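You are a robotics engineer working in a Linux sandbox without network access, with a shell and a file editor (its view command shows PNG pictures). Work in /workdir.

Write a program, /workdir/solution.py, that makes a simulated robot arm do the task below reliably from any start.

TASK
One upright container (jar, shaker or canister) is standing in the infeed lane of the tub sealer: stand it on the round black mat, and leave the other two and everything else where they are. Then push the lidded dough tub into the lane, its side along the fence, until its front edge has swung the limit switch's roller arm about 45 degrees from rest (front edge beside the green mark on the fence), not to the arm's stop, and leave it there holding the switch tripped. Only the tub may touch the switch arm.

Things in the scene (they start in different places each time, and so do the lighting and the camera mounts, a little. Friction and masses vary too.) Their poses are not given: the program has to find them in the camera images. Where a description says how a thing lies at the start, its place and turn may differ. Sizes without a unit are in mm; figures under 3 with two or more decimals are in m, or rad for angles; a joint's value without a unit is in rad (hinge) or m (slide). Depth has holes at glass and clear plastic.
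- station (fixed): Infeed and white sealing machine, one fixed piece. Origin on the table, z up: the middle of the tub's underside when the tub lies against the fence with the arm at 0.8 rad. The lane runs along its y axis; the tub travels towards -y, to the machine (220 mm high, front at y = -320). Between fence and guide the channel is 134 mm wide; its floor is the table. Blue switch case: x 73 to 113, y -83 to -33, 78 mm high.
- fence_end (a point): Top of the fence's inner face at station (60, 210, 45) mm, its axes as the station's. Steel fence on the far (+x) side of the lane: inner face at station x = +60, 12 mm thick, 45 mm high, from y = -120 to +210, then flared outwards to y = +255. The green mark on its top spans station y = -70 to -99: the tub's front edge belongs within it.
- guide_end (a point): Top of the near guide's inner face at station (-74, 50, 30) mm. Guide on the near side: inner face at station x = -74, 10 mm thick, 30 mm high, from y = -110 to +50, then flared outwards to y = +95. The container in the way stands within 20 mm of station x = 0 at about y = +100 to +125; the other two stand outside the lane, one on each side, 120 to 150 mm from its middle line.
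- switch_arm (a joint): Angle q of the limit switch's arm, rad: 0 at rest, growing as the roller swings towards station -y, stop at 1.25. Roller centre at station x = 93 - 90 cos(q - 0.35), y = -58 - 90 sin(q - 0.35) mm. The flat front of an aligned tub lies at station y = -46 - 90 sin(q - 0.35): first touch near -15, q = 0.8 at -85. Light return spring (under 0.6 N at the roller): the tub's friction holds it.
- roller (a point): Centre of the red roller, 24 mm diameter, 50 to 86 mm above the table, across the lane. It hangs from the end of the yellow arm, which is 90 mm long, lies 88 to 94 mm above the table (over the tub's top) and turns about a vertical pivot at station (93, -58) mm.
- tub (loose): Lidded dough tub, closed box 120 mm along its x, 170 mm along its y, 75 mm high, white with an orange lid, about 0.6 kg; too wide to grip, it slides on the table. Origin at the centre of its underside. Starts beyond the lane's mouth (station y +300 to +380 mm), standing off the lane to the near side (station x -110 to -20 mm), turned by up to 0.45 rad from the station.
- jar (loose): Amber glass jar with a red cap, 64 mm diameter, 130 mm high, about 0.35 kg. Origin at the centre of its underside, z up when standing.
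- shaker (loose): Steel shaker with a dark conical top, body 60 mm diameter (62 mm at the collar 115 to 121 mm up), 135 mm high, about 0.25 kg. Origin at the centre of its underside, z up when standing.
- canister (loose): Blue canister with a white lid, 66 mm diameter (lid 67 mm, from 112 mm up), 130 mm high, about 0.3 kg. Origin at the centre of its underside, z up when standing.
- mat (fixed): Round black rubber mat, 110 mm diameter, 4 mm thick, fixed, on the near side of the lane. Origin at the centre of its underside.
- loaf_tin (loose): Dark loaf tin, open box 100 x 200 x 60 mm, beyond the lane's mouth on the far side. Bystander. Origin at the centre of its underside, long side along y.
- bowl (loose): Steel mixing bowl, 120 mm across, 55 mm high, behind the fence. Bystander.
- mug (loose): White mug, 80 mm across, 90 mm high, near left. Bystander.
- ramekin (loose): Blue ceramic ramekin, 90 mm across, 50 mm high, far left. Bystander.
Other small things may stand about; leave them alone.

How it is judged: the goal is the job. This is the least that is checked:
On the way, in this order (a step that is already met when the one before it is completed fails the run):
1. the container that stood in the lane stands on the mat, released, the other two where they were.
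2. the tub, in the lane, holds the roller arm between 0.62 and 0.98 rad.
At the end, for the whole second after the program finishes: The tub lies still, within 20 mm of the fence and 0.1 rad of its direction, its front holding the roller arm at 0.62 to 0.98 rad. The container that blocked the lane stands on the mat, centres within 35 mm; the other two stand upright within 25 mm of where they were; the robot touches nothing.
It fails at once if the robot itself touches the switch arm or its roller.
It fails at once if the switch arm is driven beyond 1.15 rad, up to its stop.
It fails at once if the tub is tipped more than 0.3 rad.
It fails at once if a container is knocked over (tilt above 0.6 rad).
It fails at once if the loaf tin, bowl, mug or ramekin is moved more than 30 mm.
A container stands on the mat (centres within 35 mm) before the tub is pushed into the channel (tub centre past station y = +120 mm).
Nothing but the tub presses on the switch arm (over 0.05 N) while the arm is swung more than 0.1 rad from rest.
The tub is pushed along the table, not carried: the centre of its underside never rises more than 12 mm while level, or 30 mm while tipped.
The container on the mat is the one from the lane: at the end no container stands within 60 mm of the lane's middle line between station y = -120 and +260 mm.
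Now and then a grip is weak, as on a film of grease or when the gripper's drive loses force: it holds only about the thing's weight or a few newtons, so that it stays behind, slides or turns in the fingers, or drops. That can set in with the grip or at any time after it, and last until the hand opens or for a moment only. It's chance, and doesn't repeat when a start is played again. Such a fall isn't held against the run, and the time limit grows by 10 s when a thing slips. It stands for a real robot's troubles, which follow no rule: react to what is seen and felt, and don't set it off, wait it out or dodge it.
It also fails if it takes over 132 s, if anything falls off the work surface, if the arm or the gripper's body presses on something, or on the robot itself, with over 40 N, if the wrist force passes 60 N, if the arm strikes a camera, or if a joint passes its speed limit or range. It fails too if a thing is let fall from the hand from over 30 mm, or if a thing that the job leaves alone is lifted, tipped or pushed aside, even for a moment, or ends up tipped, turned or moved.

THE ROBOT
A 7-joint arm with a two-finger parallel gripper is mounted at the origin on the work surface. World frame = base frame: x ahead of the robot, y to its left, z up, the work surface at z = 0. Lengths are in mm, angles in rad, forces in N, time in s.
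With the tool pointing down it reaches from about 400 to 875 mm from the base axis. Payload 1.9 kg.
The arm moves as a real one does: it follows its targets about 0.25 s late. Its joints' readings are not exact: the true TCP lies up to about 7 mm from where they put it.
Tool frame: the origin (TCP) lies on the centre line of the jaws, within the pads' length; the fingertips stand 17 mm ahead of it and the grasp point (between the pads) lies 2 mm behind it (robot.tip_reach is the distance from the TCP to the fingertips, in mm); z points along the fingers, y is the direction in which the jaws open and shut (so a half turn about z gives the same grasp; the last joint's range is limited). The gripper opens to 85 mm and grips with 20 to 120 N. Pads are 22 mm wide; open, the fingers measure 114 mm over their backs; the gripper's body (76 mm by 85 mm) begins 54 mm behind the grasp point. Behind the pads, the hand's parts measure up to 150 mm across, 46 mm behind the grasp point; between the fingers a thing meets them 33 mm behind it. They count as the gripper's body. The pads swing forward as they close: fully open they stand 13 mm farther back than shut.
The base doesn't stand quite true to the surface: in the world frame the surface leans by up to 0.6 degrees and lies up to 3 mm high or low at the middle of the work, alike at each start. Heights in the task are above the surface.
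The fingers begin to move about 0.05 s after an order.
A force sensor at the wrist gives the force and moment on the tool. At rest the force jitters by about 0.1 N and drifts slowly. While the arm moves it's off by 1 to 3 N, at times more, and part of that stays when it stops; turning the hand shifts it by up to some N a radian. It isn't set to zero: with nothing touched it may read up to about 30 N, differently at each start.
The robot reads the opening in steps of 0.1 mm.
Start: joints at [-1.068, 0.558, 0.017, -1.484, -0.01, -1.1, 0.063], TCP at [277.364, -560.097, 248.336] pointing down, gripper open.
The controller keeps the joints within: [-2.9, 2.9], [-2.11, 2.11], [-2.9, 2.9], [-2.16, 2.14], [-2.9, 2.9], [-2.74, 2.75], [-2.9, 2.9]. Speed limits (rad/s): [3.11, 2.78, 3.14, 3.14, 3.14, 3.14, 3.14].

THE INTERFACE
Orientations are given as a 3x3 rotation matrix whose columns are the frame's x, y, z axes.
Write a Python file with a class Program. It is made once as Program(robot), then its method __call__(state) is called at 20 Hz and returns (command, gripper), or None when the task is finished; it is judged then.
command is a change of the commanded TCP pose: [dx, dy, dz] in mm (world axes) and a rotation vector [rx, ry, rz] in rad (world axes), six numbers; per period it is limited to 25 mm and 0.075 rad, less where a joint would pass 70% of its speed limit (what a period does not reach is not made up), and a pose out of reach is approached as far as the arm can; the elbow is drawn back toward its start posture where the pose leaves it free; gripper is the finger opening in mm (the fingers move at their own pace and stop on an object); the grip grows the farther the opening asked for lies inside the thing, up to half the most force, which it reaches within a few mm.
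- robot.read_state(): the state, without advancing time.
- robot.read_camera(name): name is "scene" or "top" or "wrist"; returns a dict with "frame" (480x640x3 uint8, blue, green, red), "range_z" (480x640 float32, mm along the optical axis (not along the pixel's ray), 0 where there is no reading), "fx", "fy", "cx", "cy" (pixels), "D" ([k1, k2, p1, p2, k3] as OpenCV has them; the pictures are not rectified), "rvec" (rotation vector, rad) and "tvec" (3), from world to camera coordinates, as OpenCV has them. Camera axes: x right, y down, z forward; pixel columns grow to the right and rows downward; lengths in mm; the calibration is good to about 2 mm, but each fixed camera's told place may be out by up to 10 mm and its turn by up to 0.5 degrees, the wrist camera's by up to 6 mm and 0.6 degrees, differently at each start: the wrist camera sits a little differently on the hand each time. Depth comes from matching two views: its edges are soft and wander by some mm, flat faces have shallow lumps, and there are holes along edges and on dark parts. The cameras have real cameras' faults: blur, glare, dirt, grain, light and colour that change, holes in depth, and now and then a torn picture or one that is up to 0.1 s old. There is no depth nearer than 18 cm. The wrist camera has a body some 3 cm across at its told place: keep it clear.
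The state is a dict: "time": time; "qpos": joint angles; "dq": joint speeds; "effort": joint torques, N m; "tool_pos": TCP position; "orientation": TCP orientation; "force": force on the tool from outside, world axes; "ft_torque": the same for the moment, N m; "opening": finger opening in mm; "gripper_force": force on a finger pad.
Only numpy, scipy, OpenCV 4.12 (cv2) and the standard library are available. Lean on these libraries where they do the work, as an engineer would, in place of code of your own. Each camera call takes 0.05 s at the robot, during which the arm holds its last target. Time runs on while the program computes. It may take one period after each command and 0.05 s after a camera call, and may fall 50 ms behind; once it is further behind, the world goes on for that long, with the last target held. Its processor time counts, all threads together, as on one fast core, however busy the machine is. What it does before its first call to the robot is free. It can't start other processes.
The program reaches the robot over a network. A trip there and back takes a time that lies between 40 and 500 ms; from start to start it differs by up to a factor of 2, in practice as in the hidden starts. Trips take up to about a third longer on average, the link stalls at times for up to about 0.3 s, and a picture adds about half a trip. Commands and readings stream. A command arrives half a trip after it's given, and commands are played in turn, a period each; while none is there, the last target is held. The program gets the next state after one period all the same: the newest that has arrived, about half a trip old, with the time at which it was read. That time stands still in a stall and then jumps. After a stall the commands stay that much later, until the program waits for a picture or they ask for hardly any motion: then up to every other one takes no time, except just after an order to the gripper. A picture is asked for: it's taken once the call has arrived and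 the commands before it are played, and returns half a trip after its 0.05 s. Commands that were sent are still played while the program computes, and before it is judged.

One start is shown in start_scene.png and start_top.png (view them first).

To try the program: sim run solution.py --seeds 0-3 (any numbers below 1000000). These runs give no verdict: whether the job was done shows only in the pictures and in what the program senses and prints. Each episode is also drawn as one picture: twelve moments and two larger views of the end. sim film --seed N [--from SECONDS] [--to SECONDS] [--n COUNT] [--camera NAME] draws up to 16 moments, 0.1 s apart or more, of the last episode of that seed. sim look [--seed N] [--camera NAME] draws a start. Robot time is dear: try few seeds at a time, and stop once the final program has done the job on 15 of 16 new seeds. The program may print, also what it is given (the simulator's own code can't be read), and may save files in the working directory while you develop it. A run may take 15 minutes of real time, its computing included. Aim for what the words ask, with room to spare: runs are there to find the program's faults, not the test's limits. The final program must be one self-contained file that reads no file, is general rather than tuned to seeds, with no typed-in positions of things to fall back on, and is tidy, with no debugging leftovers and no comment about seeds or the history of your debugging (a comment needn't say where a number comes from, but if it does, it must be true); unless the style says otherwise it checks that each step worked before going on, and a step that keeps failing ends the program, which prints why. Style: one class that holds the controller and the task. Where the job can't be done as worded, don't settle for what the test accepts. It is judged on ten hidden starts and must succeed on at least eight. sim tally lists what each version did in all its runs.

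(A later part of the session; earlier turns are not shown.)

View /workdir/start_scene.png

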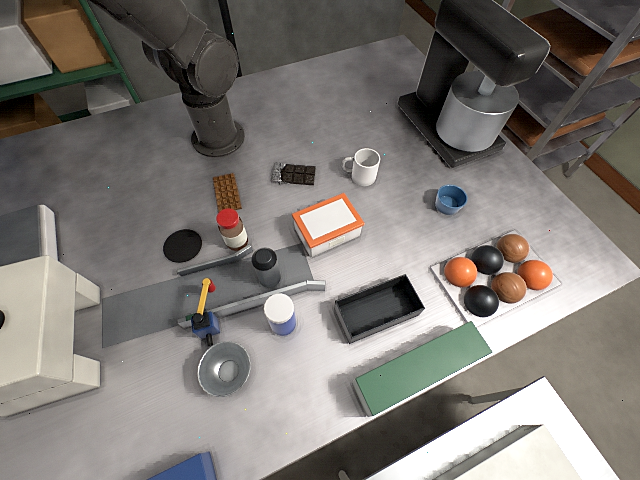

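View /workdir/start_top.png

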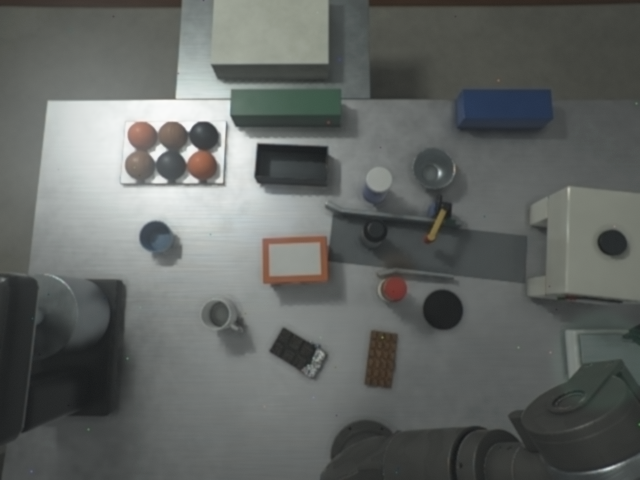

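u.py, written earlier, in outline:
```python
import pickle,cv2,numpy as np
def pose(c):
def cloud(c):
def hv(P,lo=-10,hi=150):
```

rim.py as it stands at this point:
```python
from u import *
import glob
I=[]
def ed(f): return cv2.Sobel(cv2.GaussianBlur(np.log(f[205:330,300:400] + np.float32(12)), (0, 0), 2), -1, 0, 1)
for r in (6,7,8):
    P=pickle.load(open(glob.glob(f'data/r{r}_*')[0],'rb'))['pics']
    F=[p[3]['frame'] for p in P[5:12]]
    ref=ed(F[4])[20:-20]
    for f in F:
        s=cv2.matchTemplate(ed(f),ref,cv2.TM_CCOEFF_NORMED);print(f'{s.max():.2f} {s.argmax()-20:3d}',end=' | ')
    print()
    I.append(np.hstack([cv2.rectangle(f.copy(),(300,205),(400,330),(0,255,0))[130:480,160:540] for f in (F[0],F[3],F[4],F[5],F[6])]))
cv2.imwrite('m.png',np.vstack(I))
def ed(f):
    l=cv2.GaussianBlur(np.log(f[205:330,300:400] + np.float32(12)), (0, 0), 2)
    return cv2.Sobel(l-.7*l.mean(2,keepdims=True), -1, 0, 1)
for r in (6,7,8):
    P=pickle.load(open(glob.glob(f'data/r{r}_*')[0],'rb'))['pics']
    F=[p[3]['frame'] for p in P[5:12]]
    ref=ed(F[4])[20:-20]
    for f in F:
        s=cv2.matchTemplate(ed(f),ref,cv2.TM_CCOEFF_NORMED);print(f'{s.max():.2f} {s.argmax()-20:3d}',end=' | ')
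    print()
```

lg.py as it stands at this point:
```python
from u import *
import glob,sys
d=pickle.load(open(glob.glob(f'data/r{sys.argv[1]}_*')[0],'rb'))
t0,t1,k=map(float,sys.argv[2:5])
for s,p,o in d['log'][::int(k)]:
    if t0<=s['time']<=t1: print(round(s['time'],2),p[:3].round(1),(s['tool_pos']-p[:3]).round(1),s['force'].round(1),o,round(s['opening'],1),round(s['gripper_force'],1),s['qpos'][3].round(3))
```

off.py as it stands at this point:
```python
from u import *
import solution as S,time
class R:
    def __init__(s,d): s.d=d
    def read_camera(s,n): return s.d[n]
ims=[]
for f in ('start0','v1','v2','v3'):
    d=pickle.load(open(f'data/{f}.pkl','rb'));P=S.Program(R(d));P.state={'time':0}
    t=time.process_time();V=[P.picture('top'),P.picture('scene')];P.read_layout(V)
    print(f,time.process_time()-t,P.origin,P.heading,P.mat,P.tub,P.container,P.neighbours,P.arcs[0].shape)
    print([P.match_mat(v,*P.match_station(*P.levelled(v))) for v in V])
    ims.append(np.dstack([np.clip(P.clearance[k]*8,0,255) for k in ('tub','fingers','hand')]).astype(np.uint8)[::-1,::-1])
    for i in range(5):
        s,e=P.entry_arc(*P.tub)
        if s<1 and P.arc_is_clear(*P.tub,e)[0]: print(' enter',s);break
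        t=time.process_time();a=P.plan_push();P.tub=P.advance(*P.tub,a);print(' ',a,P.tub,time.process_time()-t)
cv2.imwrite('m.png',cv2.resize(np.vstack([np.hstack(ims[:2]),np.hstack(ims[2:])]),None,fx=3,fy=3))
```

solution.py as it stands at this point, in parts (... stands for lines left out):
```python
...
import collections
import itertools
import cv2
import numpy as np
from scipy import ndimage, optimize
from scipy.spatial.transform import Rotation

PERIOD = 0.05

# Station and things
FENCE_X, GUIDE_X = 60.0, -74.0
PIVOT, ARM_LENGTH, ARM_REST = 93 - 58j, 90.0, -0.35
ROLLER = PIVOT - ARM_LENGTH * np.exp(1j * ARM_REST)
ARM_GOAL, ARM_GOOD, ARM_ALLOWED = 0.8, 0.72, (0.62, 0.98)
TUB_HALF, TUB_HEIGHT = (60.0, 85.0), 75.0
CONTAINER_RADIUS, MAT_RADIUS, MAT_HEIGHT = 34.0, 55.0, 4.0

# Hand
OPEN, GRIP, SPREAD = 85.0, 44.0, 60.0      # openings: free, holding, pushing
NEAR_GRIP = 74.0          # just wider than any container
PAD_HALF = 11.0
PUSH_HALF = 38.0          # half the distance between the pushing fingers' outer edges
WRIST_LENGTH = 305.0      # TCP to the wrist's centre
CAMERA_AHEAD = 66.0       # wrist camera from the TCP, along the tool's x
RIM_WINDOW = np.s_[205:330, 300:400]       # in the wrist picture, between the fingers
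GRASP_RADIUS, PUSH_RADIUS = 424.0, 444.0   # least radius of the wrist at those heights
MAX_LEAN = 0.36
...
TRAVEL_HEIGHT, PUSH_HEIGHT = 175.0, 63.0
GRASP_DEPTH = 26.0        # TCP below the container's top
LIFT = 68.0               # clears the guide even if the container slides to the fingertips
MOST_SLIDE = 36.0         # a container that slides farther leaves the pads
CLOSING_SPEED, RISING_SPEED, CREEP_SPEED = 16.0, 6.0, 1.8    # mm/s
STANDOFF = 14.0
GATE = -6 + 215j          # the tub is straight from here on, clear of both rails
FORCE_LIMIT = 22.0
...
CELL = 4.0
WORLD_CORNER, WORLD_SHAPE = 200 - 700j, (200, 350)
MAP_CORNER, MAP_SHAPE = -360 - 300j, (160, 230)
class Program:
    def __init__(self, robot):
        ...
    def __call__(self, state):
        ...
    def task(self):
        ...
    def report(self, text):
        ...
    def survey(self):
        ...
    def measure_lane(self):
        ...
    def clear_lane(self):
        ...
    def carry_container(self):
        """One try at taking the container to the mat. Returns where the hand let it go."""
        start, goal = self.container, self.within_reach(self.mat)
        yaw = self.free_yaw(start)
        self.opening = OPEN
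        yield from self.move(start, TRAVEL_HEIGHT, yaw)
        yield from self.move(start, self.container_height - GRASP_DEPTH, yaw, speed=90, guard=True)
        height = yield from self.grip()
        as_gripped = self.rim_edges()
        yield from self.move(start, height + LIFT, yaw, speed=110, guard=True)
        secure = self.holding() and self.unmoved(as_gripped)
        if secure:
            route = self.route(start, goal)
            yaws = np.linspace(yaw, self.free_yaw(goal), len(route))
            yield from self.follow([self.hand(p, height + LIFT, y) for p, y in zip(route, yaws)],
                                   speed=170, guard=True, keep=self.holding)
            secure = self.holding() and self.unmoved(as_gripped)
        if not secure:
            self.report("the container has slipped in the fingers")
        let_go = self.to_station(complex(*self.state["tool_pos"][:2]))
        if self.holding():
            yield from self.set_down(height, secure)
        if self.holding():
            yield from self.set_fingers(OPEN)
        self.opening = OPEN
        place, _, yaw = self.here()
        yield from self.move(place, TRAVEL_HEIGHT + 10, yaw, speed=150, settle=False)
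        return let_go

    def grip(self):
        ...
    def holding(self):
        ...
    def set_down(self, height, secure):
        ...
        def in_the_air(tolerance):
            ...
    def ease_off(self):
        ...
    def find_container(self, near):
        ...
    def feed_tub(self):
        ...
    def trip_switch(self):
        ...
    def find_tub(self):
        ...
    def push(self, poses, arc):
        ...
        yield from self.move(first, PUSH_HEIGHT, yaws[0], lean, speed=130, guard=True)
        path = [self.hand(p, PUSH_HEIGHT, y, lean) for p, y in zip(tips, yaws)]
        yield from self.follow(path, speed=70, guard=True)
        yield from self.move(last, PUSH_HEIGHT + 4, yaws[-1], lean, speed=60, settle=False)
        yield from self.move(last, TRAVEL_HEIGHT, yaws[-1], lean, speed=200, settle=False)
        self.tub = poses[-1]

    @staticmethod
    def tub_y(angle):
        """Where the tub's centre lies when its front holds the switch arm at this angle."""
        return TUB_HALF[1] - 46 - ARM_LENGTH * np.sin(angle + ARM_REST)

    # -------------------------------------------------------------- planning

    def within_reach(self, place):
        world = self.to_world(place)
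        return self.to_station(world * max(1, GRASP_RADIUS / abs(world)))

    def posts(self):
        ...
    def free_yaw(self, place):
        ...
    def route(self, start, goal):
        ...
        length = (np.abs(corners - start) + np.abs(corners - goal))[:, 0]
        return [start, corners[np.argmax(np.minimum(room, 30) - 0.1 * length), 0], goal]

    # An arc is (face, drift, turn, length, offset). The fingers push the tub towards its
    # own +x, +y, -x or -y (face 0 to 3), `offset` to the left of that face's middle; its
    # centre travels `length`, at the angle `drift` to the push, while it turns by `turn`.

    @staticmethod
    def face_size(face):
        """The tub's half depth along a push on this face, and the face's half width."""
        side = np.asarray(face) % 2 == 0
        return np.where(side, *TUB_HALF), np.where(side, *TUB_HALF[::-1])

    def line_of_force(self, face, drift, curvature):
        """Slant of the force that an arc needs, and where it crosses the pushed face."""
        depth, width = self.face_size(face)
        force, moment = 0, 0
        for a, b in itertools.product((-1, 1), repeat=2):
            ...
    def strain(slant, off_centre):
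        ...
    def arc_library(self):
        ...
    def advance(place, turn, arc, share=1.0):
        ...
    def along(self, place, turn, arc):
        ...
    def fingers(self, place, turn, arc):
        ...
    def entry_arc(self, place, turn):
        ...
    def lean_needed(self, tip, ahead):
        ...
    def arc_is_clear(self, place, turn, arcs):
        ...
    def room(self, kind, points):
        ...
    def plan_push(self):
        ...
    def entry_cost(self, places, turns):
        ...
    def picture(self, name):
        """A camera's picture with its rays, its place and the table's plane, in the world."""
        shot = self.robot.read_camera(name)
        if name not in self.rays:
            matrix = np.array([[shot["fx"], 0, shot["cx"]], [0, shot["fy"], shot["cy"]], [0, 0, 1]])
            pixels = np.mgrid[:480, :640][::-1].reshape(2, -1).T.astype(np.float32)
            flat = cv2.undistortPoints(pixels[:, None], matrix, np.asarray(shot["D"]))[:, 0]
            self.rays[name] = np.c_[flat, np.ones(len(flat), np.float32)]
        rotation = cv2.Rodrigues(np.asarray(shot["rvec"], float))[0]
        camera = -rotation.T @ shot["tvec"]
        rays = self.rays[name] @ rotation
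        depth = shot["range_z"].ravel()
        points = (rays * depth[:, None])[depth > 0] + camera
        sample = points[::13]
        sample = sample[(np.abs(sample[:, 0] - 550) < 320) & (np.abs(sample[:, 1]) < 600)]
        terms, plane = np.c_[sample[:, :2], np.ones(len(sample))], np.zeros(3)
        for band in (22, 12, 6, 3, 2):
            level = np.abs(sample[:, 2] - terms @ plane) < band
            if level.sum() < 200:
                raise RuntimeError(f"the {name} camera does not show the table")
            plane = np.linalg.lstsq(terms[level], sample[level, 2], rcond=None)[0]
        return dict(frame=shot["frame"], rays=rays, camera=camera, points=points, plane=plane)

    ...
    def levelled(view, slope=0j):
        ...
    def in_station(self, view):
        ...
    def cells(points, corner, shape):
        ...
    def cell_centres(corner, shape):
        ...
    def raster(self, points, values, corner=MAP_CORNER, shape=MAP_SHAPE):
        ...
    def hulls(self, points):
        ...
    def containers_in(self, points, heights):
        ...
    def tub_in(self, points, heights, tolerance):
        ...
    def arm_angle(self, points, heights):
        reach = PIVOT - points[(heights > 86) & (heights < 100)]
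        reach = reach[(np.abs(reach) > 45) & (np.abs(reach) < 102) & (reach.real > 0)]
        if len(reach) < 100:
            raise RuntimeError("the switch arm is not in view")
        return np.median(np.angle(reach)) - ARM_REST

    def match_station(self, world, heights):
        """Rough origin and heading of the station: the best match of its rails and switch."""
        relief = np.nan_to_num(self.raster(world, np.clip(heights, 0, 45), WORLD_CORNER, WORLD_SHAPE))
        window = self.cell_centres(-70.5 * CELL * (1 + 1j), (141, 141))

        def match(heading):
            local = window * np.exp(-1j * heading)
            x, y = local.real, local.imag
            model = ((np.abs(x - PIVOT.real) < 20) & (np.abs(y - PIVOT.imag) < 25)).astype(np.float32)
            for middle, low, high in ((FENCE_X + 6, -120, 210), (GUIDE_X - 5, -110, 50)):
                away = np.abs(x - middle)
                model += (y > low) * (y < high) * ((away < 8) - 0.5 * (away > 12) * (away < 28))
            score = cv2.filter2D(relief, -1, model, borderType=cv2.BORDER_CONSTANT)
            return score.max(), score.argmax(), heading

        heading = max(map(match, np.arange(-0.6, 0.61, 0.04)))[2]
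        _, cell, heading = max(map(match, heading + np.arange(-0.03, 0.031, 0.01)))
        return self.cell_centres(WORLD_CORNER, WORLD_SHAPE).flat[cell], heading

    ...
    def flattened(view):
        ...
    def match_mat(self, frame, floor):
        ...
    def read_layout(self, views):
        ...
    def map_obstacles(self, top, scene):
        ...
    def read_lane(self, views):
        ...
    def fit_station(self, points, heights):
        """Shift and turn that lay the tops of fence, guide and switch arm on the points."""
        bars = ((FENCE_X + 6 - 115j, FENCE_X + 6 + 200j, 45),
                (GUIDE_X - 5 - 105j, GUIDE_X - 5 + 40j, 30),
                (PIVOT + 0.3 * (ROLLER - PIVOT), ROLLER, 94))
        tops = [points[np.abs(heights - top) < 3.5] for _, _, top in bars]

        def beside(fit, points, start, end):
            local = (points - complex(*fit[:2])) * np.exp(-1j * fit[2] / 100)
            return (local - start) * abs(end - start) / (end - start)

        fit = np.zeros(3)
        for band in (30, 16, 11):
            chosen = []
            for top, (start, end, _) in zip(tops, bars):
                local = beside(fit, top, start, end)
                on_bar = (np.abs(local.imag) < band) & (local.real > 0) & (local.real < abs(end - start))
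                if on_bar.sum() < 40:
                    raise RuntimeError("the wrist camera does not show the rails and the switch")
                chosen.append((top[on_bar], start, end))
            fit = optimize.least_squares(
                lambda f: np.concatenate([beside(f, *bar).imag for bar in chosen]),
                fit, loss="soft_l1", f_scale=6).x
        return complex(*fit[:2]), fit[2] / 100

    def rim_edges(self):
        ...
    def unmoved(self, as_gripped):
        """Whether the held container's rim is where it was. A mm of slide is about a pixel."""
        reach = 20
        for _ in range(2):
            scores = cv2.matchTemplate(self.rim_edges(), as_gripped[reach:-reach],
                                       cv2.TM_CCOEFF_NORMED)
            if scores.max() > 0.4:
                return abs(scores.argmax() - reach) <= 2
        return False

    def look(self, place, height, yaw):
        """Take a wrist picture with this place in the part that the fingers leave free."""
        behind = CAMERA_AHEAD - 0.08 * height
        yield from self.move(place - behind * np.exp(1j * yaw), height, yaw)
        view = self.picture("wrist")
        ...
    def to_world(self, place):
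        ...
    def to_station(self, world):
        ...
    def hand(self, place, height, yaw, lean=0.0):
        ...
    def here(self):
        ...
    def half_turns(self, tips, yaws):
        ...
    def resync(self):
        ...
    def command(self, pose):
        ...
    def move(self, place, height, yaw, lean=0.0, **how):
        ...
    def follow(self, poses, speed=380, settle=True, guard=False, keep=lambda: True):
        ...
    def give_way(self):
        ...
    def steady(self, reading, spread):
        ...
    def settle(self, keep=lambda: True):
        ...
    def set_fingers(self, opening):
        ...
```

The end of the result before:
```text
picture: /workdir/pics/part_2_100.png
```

```bash
cd /workdir; sim run solution.py --seeds 104-109
```

```text
seed 104: ran (67.2 s, 0.57 s of it while the program computed)
  peaks (forces smoothed over 0.04 s; joint_speed as a share of its limit): {'wrist_N': 13.11, 'joint_speed': 0.42}
  printed:
      35.5 s  container stands 3 mm from the mat's centre
      38.6 s  tub at (-75, 360), turned -0.079
      38.6 s  lining the tub up with a push of 66 mm
      49.5 s  tub at (-10, 360), turned 0.059
      49.5 s  pushing the tub into the lane
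      65.3 s  tub at (0, -4), turned -0.000
      65.3 s  switch arm at 0.83 rad, tub -0 mm from the fence
      65.3 s  done
seed 105: ran (106.83 s, 0.82 s of it while the program computed)
  peaks (forces smoothed over 0.04 s; joint_speed as a share of its limit): {'wrist_N': 34.23, 'joint_speed': 0.42}
  printed:
      25.5 s  the container has slipped in the fingers
      51.0 s  container stands 263 mm from the mat's centre
      74.5 s  container stands 4 mm from the mat's centre
      77.7 s  tub at (-72, 317), turned 0.032
      77.7 s  lining the tub up with a push of 66 mm
      88.9 s  tub at (-8, 318), turned 0.042
      88.9 s  pushing the tub into the lane
     104.6 s  tub at (-0, -2), turned 0.009
     104.6 s  switch arm at 0.82 rad, tub 0 mm from the fence
     104.6 s  done
seed 106: ran (70.08 s, 0.54 s of it while the program computed)
  peaks (forces smoothed over 0.04 s; joint_speed as a share of its limit): {'wrist_N': 13.27, 'joint_speed': 0.44}
  printed:
      36.8 s  container stands 3 mm from the mat's centre
      40.0 s  tub at (-22, 310), turned -0.277
      40.0 s  lining the tub up with a push of 93 mm
      52.7 s  tub at (-4, 402), turned 0.006
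      52.7 s  pushing the tub into the lane
      68.1 s  tub at (-0, -2), turned 0.002
      68.1 s  switch arm at 0.80 rad, tub 0 mm from the fence
      68.1 s  done
seed 107: ran (53.78 s, 0.52 s of it while the program computed)
  peaks (forces smoothed over 0.04 s; joint_speed as a share of its limit): {'wrist_N': 9.78, 'joint_speed': 0.46}
  printed:
      34.7 s  container stands 3 mm from the mat's centre
      37.6 s  tub at (-64, 306), turned 0.441
      37.6 s  pushing the tub into the lane
      51.9 s  tub at (1, -2), turned 0.001
      51.9 s  switch arm at 0.81 rad, tub -1 mm from the fence
      51.9 s  done
seed 108: ran (66.16 s, 0.4 s of it while the program computed)
  peaks (forces smoothed over 0.04 s; joint_speed as a share of its limit): {'wrist_N': 5.52, 'joint_speed': 0.42}
  printed:
      34.6 s  container stands 3 mm from the mat's centre
      37.6 s  tub at (-88, 306), turned 0.350
      37.6 s  lining the tub up with a push of 84 mm
      49.0 s  tub at (-6, 319), turned 0.009
      49.0 s  pushing the tub into the lane
      64.3 s  tub at (-2, -3), turned -0.013
      64.3 s  switch arm at 0.81 rad, tub 2 mm from the fence
      64.3 s  done
seed 109: ran (66.62 s, 0.52 s of it while the program computed)
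  peaks (forces smoothed over 0.04 s; joint_speed as a share of its limit): {'wrist_N': 14.32, 'joint_speed': 0.42}
  printed:
      36.2 s  container stands 4 mm from the mat's centre
      39.1 s  tub at (-56, 316), turned -0.001
      39.1 s  lining the tub up with a push of 46 mm
      49.6 s  tub at (-11, 317), turned 0.094
      49.6 s  pushing the tub into the lane
      64.8 s  tub at (1, -2), turned -0.007
      64.8 s  switch arm at 0.80 rad, tub -1 mm from the fence
      64.8 s  done
seed 104 drawn, picture: /workdir/pics/film_22_104.png
seed 105 drawn, picture: /workdir/pics/film_22_105.png
seed 106 drawn, picture: /workdir/pics/film_22_106.png
seed 107 drawn, picture: /workdir/pics/film_22_107.png
seed 108 drawn, picture: /workdir/pics/film_22_108.png
seed 109 drawn, picture: /workdir/pics/film_22_109.png
6 run
```

```bash
cd /workdir; sim film --seed 105 --from 20 --to 50 --n 16 --camera wrist
```

View /workdir/pics/film_22_105.png

```text
picture: /workdir/pics/part_3_105.png
```

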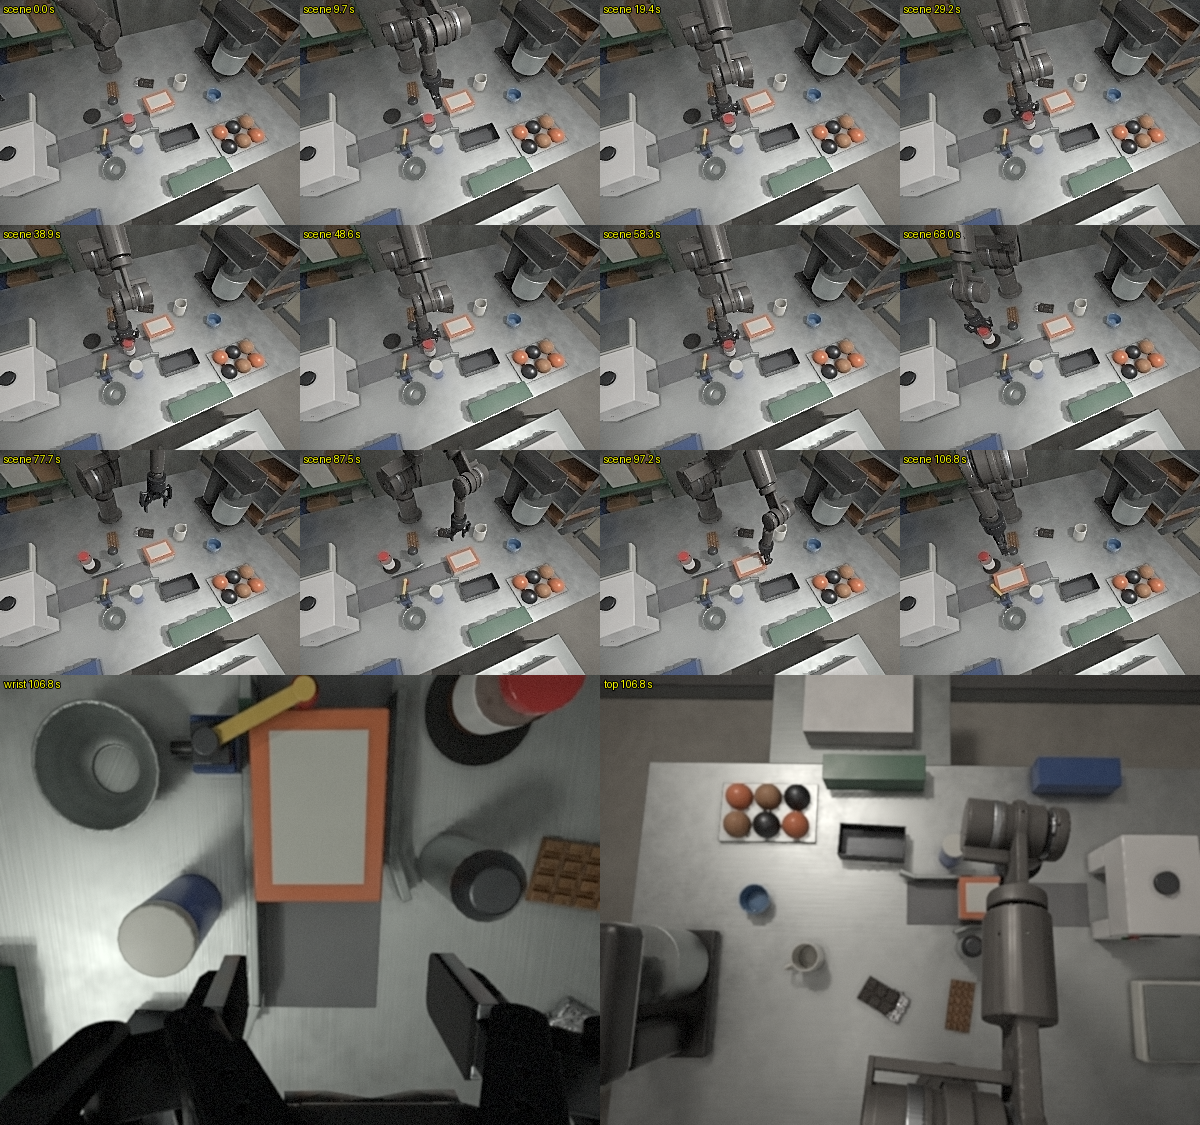

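```bash
cd /workdir; sim film --seed 105 --from 21.5 --to 27.5 --n 12 --camera wrist
```

View /workdir/pics/part_4_105.png

View /workdir/pics/part_3_105.png

```text
picture: /workdir/pics/part_4_105.png
```

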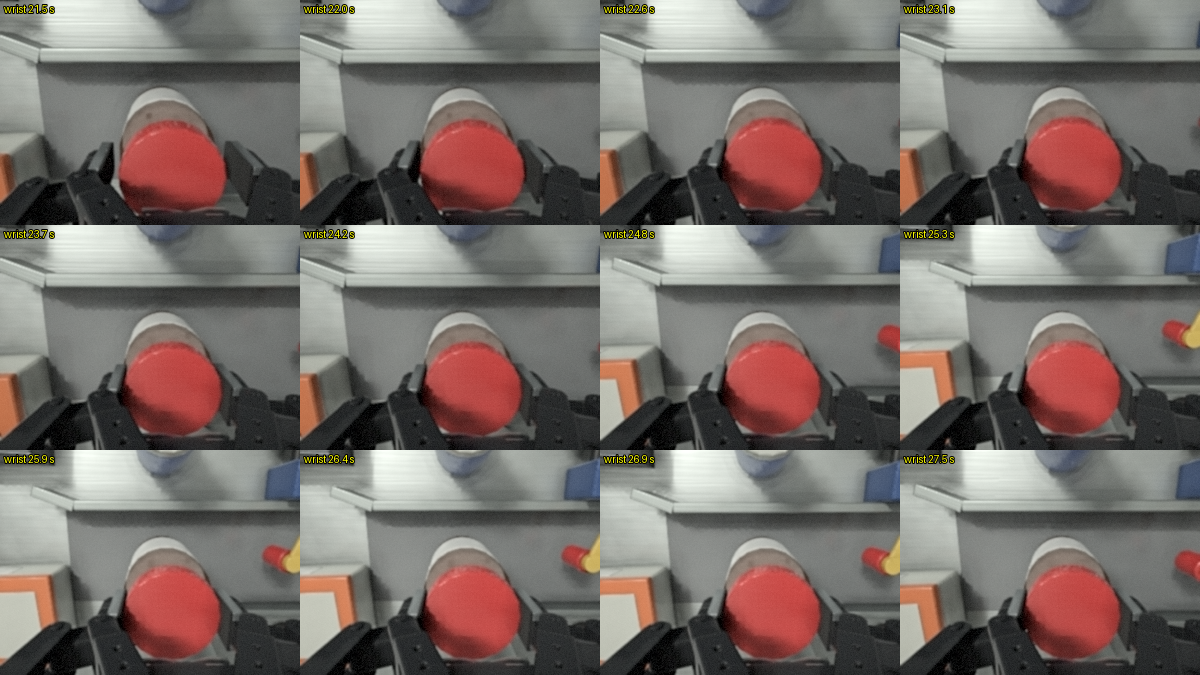

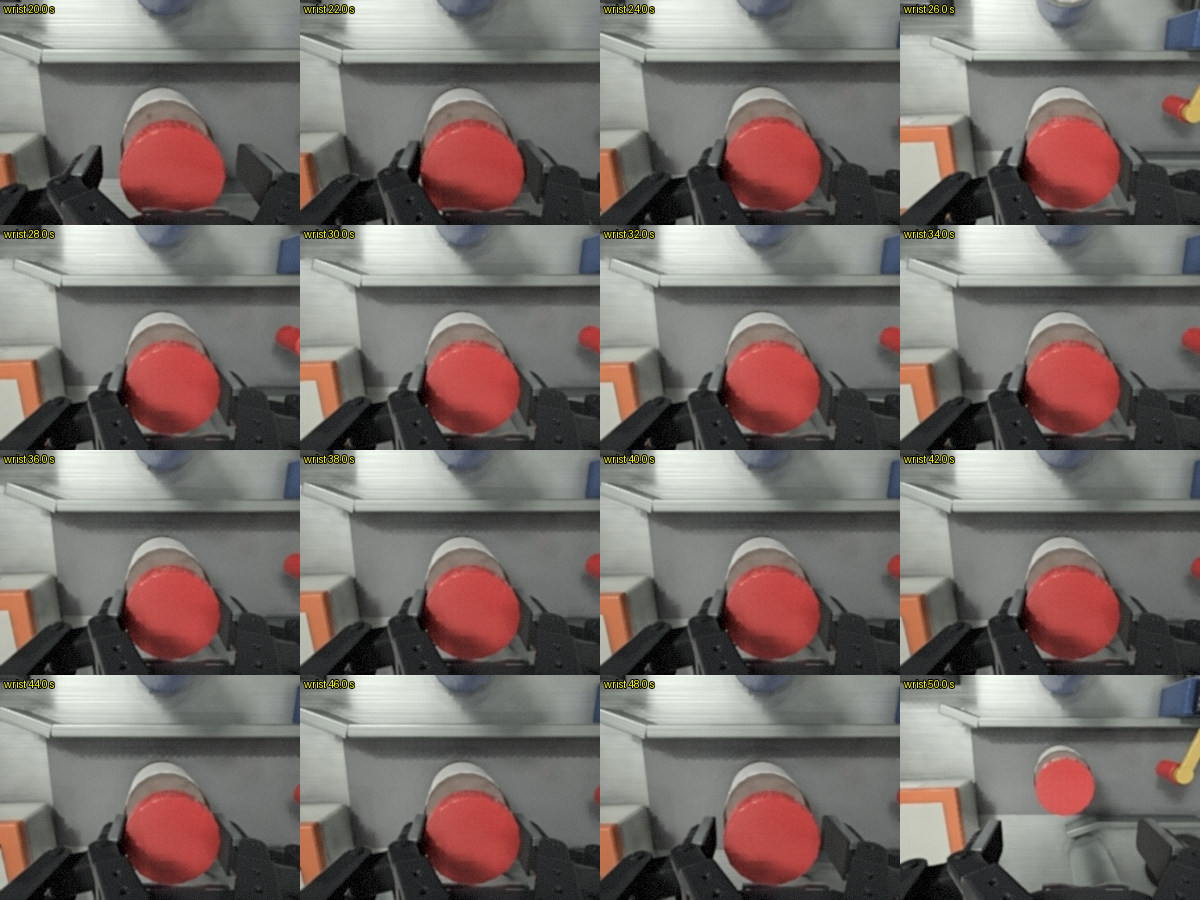

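```bash
cd /workdir; cat > inj.py <<'E'

_Q = Program
class Program(_Q):
    def feed_tub(s):
        raise RuntimeError('end of test'); yield
E
cat solution.py dev_tail.py inj.py > dev.py; sim run dev.py --seeds 105; cat > rim.py <<'E'
from u import *
import glob,sys
def ed(f):
    l=cv2.GaussianBlur(np.log(f[205:330,300:400] + np.float32(12)), (0, 0), 2)
    return cv2.Sobel(l-.7*l.mean(2,keepdims=True), -1, 0, 1)
d=pickle.load(open(glob.glob(f'data/r{sys.argv[1]}_*')[0],'rb'));P=d['pics']
F=[p[3]['frame'] for p in P[5:11]]
ref=ed(F[0])[20:-20]
for f,p in zip(F,P[5:]):
    s=cv2.matchTemplate(ed(f),ref,cv2.TM_CCOEFF_NORMED);print(f"{p[2]['time']:.1f} {s.max():.2f} {s.argmax()-20:3d}",end=' | ')
cv2.imwrite('m.png',np.vstack([np.hstack([cv2.rectangle(f.copy(),(300,205),(400,330),(0,255,0))[130:480,190:500] for f in F]),np.hstack([cv2.resize(np.clip(128+ed(f)*500,0,255).astype(np.uint8),(310,350)) for f in F])]))
print([(round(s['time'],1),round(s['force'][2],1)) for s,_,_ in d['log'] if abs(s['force'][2]-d['log'][0][0]['force'][2])>6])
E
python3 rim.py 12
```

View /workdir/m.png

```text
seed 105: ran (42.53 s, 1.23 s of it while the program computed)
  peaks (forces smoothed over 0.04 s; joint_speed as a share of its limit): {'wrist_N': 19.36, 'joint_speed': 0.42}
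  printed:
      40.4 s  container stands 2 mm from the mat's centre
      40.4 s  stopped: end of test
    /workdir/data/r12_1405.pkl
seed 105 drawn, picture: /workdir/pics/film_23_105.png
1 run
4.0 1.00   0 | 8.6 0.10 -10 | 11.1 0.16  -4 | 15.9 0.05 -15 | 24.9 0.05 -20 | 27.2 0.09  20 | [(37.0, np.float64(11.6)), (37.0, np.float64(14.1)), (37.1, np.float64(21.3)), (37.1, np.float64(24.8)), (37.2, np.float64(24.8)), (37.2, np.float64(24.7)), (37.2, np.float64(24.9))]
```

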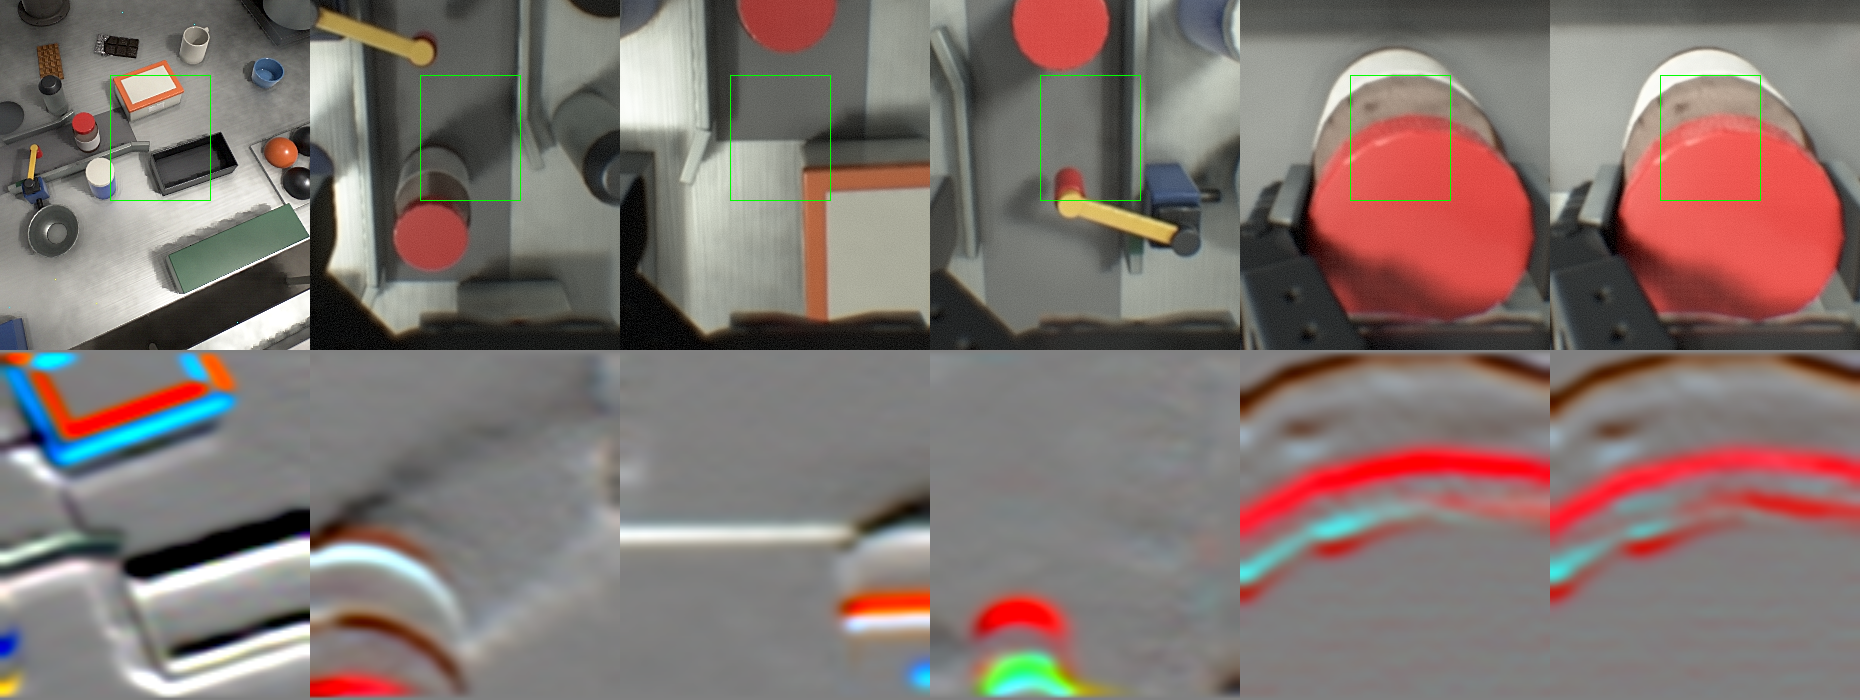

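```bash
cd /workdir; cat > sv.py <<'E'
from u import *
import glob,sys,solution as S
P=pickle.load(open(glob.glob(f'data/r{sys.argv[1]}_*')[0],'rb'))['pics']
class R:
    def read_camera(s,n): return s.c
r=R();p=S.Program(r);I=[]
for i in (0,2,4):
    V=[]
    for j,n in enumerate(('top','scene')): r.c=P[i+j][3];V.append(p.picture(n))
    try: p.read_layout(V);print('ok')
    except RuntimeError as e: print(e)
    cl=[]
    for v in V:
        w,h=p.levelled(v);w,h=w[h<260],h[h<260];o,a=p.match_station(w,h);c=((w-o)*np.exp(-1j*a),h);cl.append(c)
    cl.append(tuple(map(np.concatenate,zip(*cl))))
    for c in cl:
        t=(c[1]>112)&(c[1]<150)
        print('  ',[np.round(np.r_[cv2.minAreaRect(hh)[0],cv2.minAreaRect(hh)[1]]) for hh,_ in p.hulls(c[0][t]) if abs(cv2.minAreaRect(hh)[0][1]-90)<100])
    I.append(np.hstack([x for j in (0,1) for x in (P[i+j][3]['frame'][80:330,130:520],hv(cloud(P[i+j][3]))[80:330,130:520])]))
cv2.imwrite('m.png',np.vstack(I))
E
python3 sv.py 12
```

View /workdir/m.png

```text
the fixed cameras disagree about the station
   [array([-144.,   54.,   56.,   53.]), array([ -2., 102.,  50.,  60.]), array([134., 102.,  69.,  55.])]
   []
   [array([-144.,   54.,   56.,   53.]), array([ -2., 102.,  50.,  60.]), array([134., 102.,  69.,  55.])]
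the fixed cameras disagree about the station
   [array([-145.,   50.,   51.,   61.]), array([ -1., 105.,  56.,  52.]), array([133., 102.,  57.,  73.])]
   []
   [array([-145.,   50.,   51.,   61.]), array([ -1., 105.,  56.,  52.]), array([133., 102.,  57.,  73.])]
ok
   [array([-143.,   55.,   52.,   53.]), array([ -1., 104.,  54.,  56.]), array([135., 102.,  68.,  56.])]
   [array([-133.,   52.,   47.,   55.]), array([  3., 103.,  53.,  57.]), array([137., 102.,  63.,  66.])]
   [array([-141.,   53.,   54.,   65.]), array([  1., 103.,  54.,  60.]), array([134., 103.,  63.,  71.])]
```

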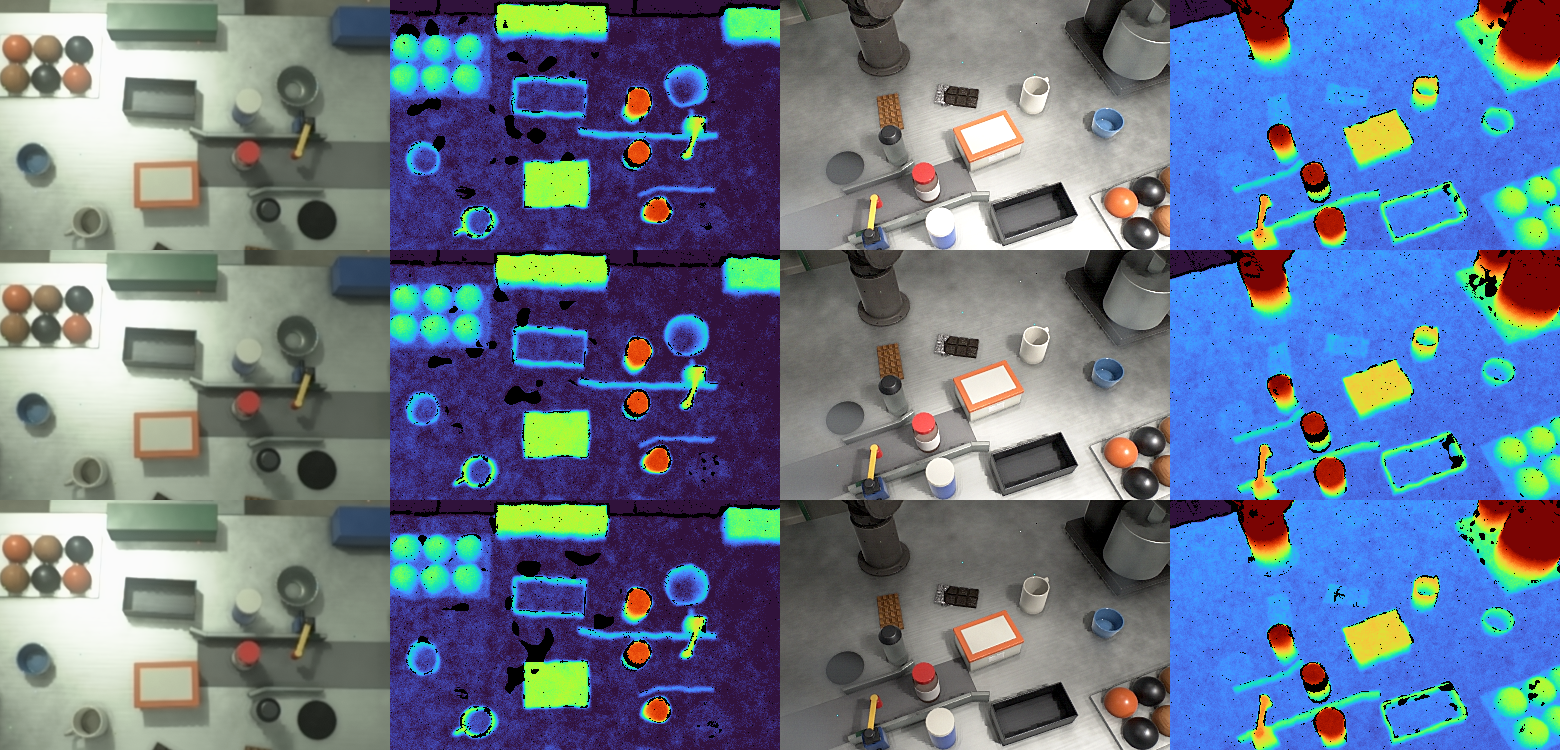

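```bash
cd /workdir; cat > sv2.py <<'E'
from u import *
import glob,sys,solution as S
class R:
    def read_camera(s,n): return s.c
r=R();p=S.Program(r);I=[]
P=pickle.load(open(glob.glob('data/r12_*')[0],'rb'))['pics']
for i in range(6):
    r.c=P[i][3];v=p.picture(P[i][0]);w,h=p.levelled(v);w,h=w[h<260],h[h<260]
    print(P[i][0],v['plane']*[1000,1000,1],v['plane']@[550,0,1],p.match_station(w,h))
    I.append((np.nan_to_num(p.raster(w,np.clip(h,0,45),S.WORLD_CORNER,S.WORLD_SHAPE))*5).astype(np.uint8)[::-1,::-1])
cv2.imwrite('m.png',cv2.resize(np.vstack([np.hstack(I[:2]),np.hstack(I[4:])]),None,fx=2,fy=2))
E
python3 sv2.py
```

View /workdir/m.png

```text
top [-1.345  6.646 -6.409] -7.148520702588447 (np.complex128(574-110j), np.float64(-0.019999999999999442))
scene [-10.562  -0.053  18.946] 13.13661046616211 (np.complex128(854+214j), np.float64(-0.019999999999999442))
top [-1.883  7.011 -6.224] -7.259556283184144 (np.complex128(574-110j), np.float64(-0.019999999999999442))
scene [-10.444   0.226  18.887] 13.143425589718333 (np.complex128(854+186j), np.float64(-0.019999999999999442))
top [-1.65   6.609 -6.16 ] -7.0682382901106555 (np.complex128(574-110j), np.float64(-0.019999999999999442))
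scene [-9.644  0.107 18.373] 13.068259221437728 (np.complex128(562-118j), np.float64(-0.00999999999999944))
```

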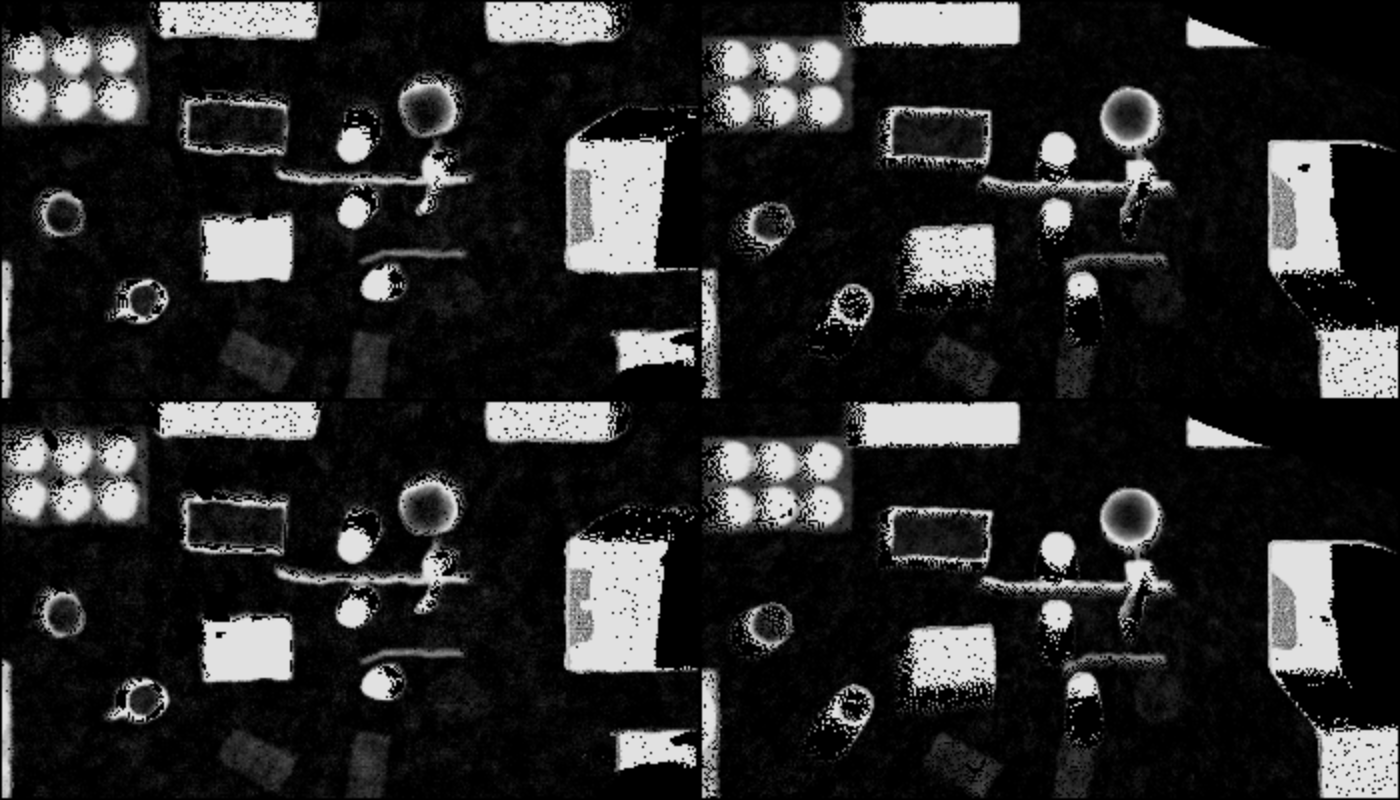

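```bash
cd /workdir; python3 - <<'E'
s=open('solution.py').read()
def sub(a,b,new):
    global s
    i=s.index(a);j=s.index(b,i);s=s[:i]+new+s[j:]
def rep(a,b):
    global s
    assert a in s,a
    s=s.replace(a,b)
sub('        """Rough origin and heading of the station','        window = ','''        """Rough origin and heading of the station: where its rails and switch arm match best."""
        relief = np.nan_to_num(self.raster(world, np.clip(heights, 0, 45), WORLD_CORNER, WORLD_SHAPE))
        relief = cv2.morphologyEx(relief, cv2.MORPH_CLOSE, np.ones((3, 3), np.uint8))
        ridges = cv2.morphologyEx(relief, cv2.MORPH_TOPHAT, np.ones((10, 10), np.uint8))
''')
sub('            local = window * np','            return score.max(), score.argmax(), heading','''            model = np.zeros(window.shape, np.float32)
            for start, end, _ in BARS:
                local = self.beside(window * np.exp(-1j * heading), start, end)
                away, alongside = np.abs(local.imag), (local.real > 0) & (local.real < abs(end - start))
                model += alongside * ((away < 8) - 0.5 * (away > 12) * (away < 28))
            score = cv2.filter2D(ridges, -1, model, borderType=cv2.BORDER_CONSTANT)
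''')
rep("    def match_station(",'''    @staticmethod
    def beside(points, start, end):
        """Points as distances along and across a bar."""
        return (points - start) * abs(end - start) / (end - start)

    def match_station(''')
sub("        bars = ((FENCE_X","        fit = np.zeros(3)",'''        tops = [points[np.abs(heights - top) < 3.5] for _, _, top in BARS]

        def beside(fit, points, start, end):
            return self.beside((points - complex(*fit[:2])) * np.exp(-1j * fit[2] / 100), start, end)

''')
rep("zip(tops, bars)","zip(tops, BARS)")
rep("ARM_GOAL, ARM_GOOD","""BARS = ((FENCE_X + 6 - 118j, FENCE_X + 6 + 205j, 45),       # middle line and height of the fence,
        (GUIDE_X - 5 - 108j, GUIDE_X - 5 + 45j, 30),        # the guide
        (PIVOT + 0.3 * (ROLLER - PIVOT), ROLLER, 94))       # and the switch arm at rest
ARM_GOAL, ARM_GOOD""")
rep("for band in (22, 12, 6, 3, 2):","for band in (35, 20, 12, 6, 3, 2):")
rep("as_gripped = self.rim_edges()","as_gripped = [self.rim_edges(), self.rim_edges()]")
sub('        """Whether the held container\'s rim','    def look','''        """Whether the held container's rim is where it was. A mm of slide is about a pixel.

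        Any one picture may be faulty, so two from before are compared with up to two new ones.
        """
        reach = 20
        for _ in range(2):
            now = self.rim_edges()
            for before in as_gripped:
                scores = cv2.matchTemplate(now, before[reach:-reach], cv2.TM_CCOEFF_NORMED)
                if scores.max() > 0.4 and abs(scores.argmax() - reach) <= 2:
                    return True
        return False

''')
open('solution.py','w').write(s)
E
cat > sv3.py <<'E'
from u import *
import glob,sys,solution as S
class R:
    def read_camera(s,n): return s.c[n]
r=R();p=S.Program(r)
sets=[pickle.load(open(f'data/{f}.pkl','rb')) for f in('start0','v1','v2','v3')]
for f in sorted(glob.glob('data/r*')):
    P=pickle.load(open(f,'rb'))['pics']
    sets+=[dict(top=P[i][3],scene=P[i+1][3]) for i in range(len(P)-1) if P[i][0]=='top']
f2=cv2.filter2D;sc=[]
def spy(*a,**k): o=f2(*a,**k);sc.append(o);return o
cv2.filter2D=spy
for d in sets:
    r.c=d;V=[p.picture('top'),p.picture('scene')];out=''
    for v in V:
        sc.clear();w,h=p.levelled(v);o,a=p.match_station(w[h<260],h[h<260]);M=np.max(sc,0)
        far=abs(p.cell_centres(S.WORLD_CORNER,S.WORLD_SHAPE)-o)>80
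        out+=f'{o:.0f} {a:.2f} {M.max():.0f}/{M[far].max():.0f} | '
    p.read_layout(V);print(out,np.round(p.mat),np.round(p.container),np.round(p.tub[0]))
P=pickle.load(open(glob.glob('data/r12_*')[0],'rb'))['pics']
E=[]
for i in (9,10,11): r.c={'wrist':P[i][3]};E.append(p.rim_edges())
for e in E[1:]: print(cv2.matchTemplate(e,E[0][20:-20],cv2.TM_CCOEFF_NORMED).ravel().round(2)[8:33])
E
python3 sv3.py
```

```text
590-130j 0.11 10265/8355 | 590-134j 0.12 12994/10143 |  (-160-86j) (2+100j) (-88+333j)
574-110j -0.12 10719/7873 | 562-98j -0.12 12597/9860 |  (-164-86j) (-6+116j) (-56+364j)
570-178j -0.15 11146/8666 | 570-174j -0.12 11521/9212 |  (-158-146j) (12+116j) (-59+335j)
586-162j 0.04 11474/7722 | 578-150j 0.02 12387/8754 |  (-150-132j) (7+104j) (-99+340j)
574-110j -0.12 10719/7873 | 562-98j -0.12 12597/9860 |  (-164-86j) (-6+116j) (-56+364j)
574-110j -0.12 10719/7873 | 562-102j -0.12 12386/9814 |  (-164-84j) (-7+119j) (-56+364j)
574-126j -0.01 11015/8661 | 562-122j 0.01 12616/9606 |  (-162-90j) (2+112j) (-77+328j)
574-118j -0.01 11788/9344 | 562-122j 0.01 12863/8991 |  (-162-94j) (4+109j) (-79+321j)
574-122j -0.01 11394/8462 | 562-122j 0.01 12946/9772 |  (-162-92j) (2+111j) (-79+327j)
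574-110j -0.12 10719/7873 | 558-102j -0.14 11065/8882 |  (-160-86j) (-5+119j) (-56+364j)
574-110j -0.12 10719/7873 | 562-102j -0.12 11917/9520 |  (-164-84j) (-7+118j) (-56+364j)
574-110j -0.12 10719/7873 | 562-102j -0.12 11917/9520 |  (-164-84j) (-7+118j) (-56+364j)
570-178j -0.15 11146/8666 | 570-174j -0.12 10733/8536 |  (-156-146j) (12+116j) (-59+335j)
586-162j 0.04 11474/7722 | 578-154j 0.02 11258/9061 |  (-150-130j) (9+107j) (-99+340j)
590-130j 0.11 10265/8355 | 590-134j 0.12 12994/10143 |  (-160-86j) (2+100j) (-88+333j)
[-0.14 -0.1  -0.04  0.03  0.11  0.22  0.34  0.48  0.61  0.74  0.83  0.88  0.88  0.82  0.71  0.57  0.42  0.27  0.14  0.05 -0.01 -0.04 -0.04 -0.02
  0.01]
[-0.15 -0.13 -0.11 -0.06 -0.    0.08  0.18  0.3   0.42  0.54  0.63  0.68  0.69  0.66  0.59  0.49  0.39  0.3   0.23  0.18  0.16  0.16  0.18  0.19
  0.21]
```

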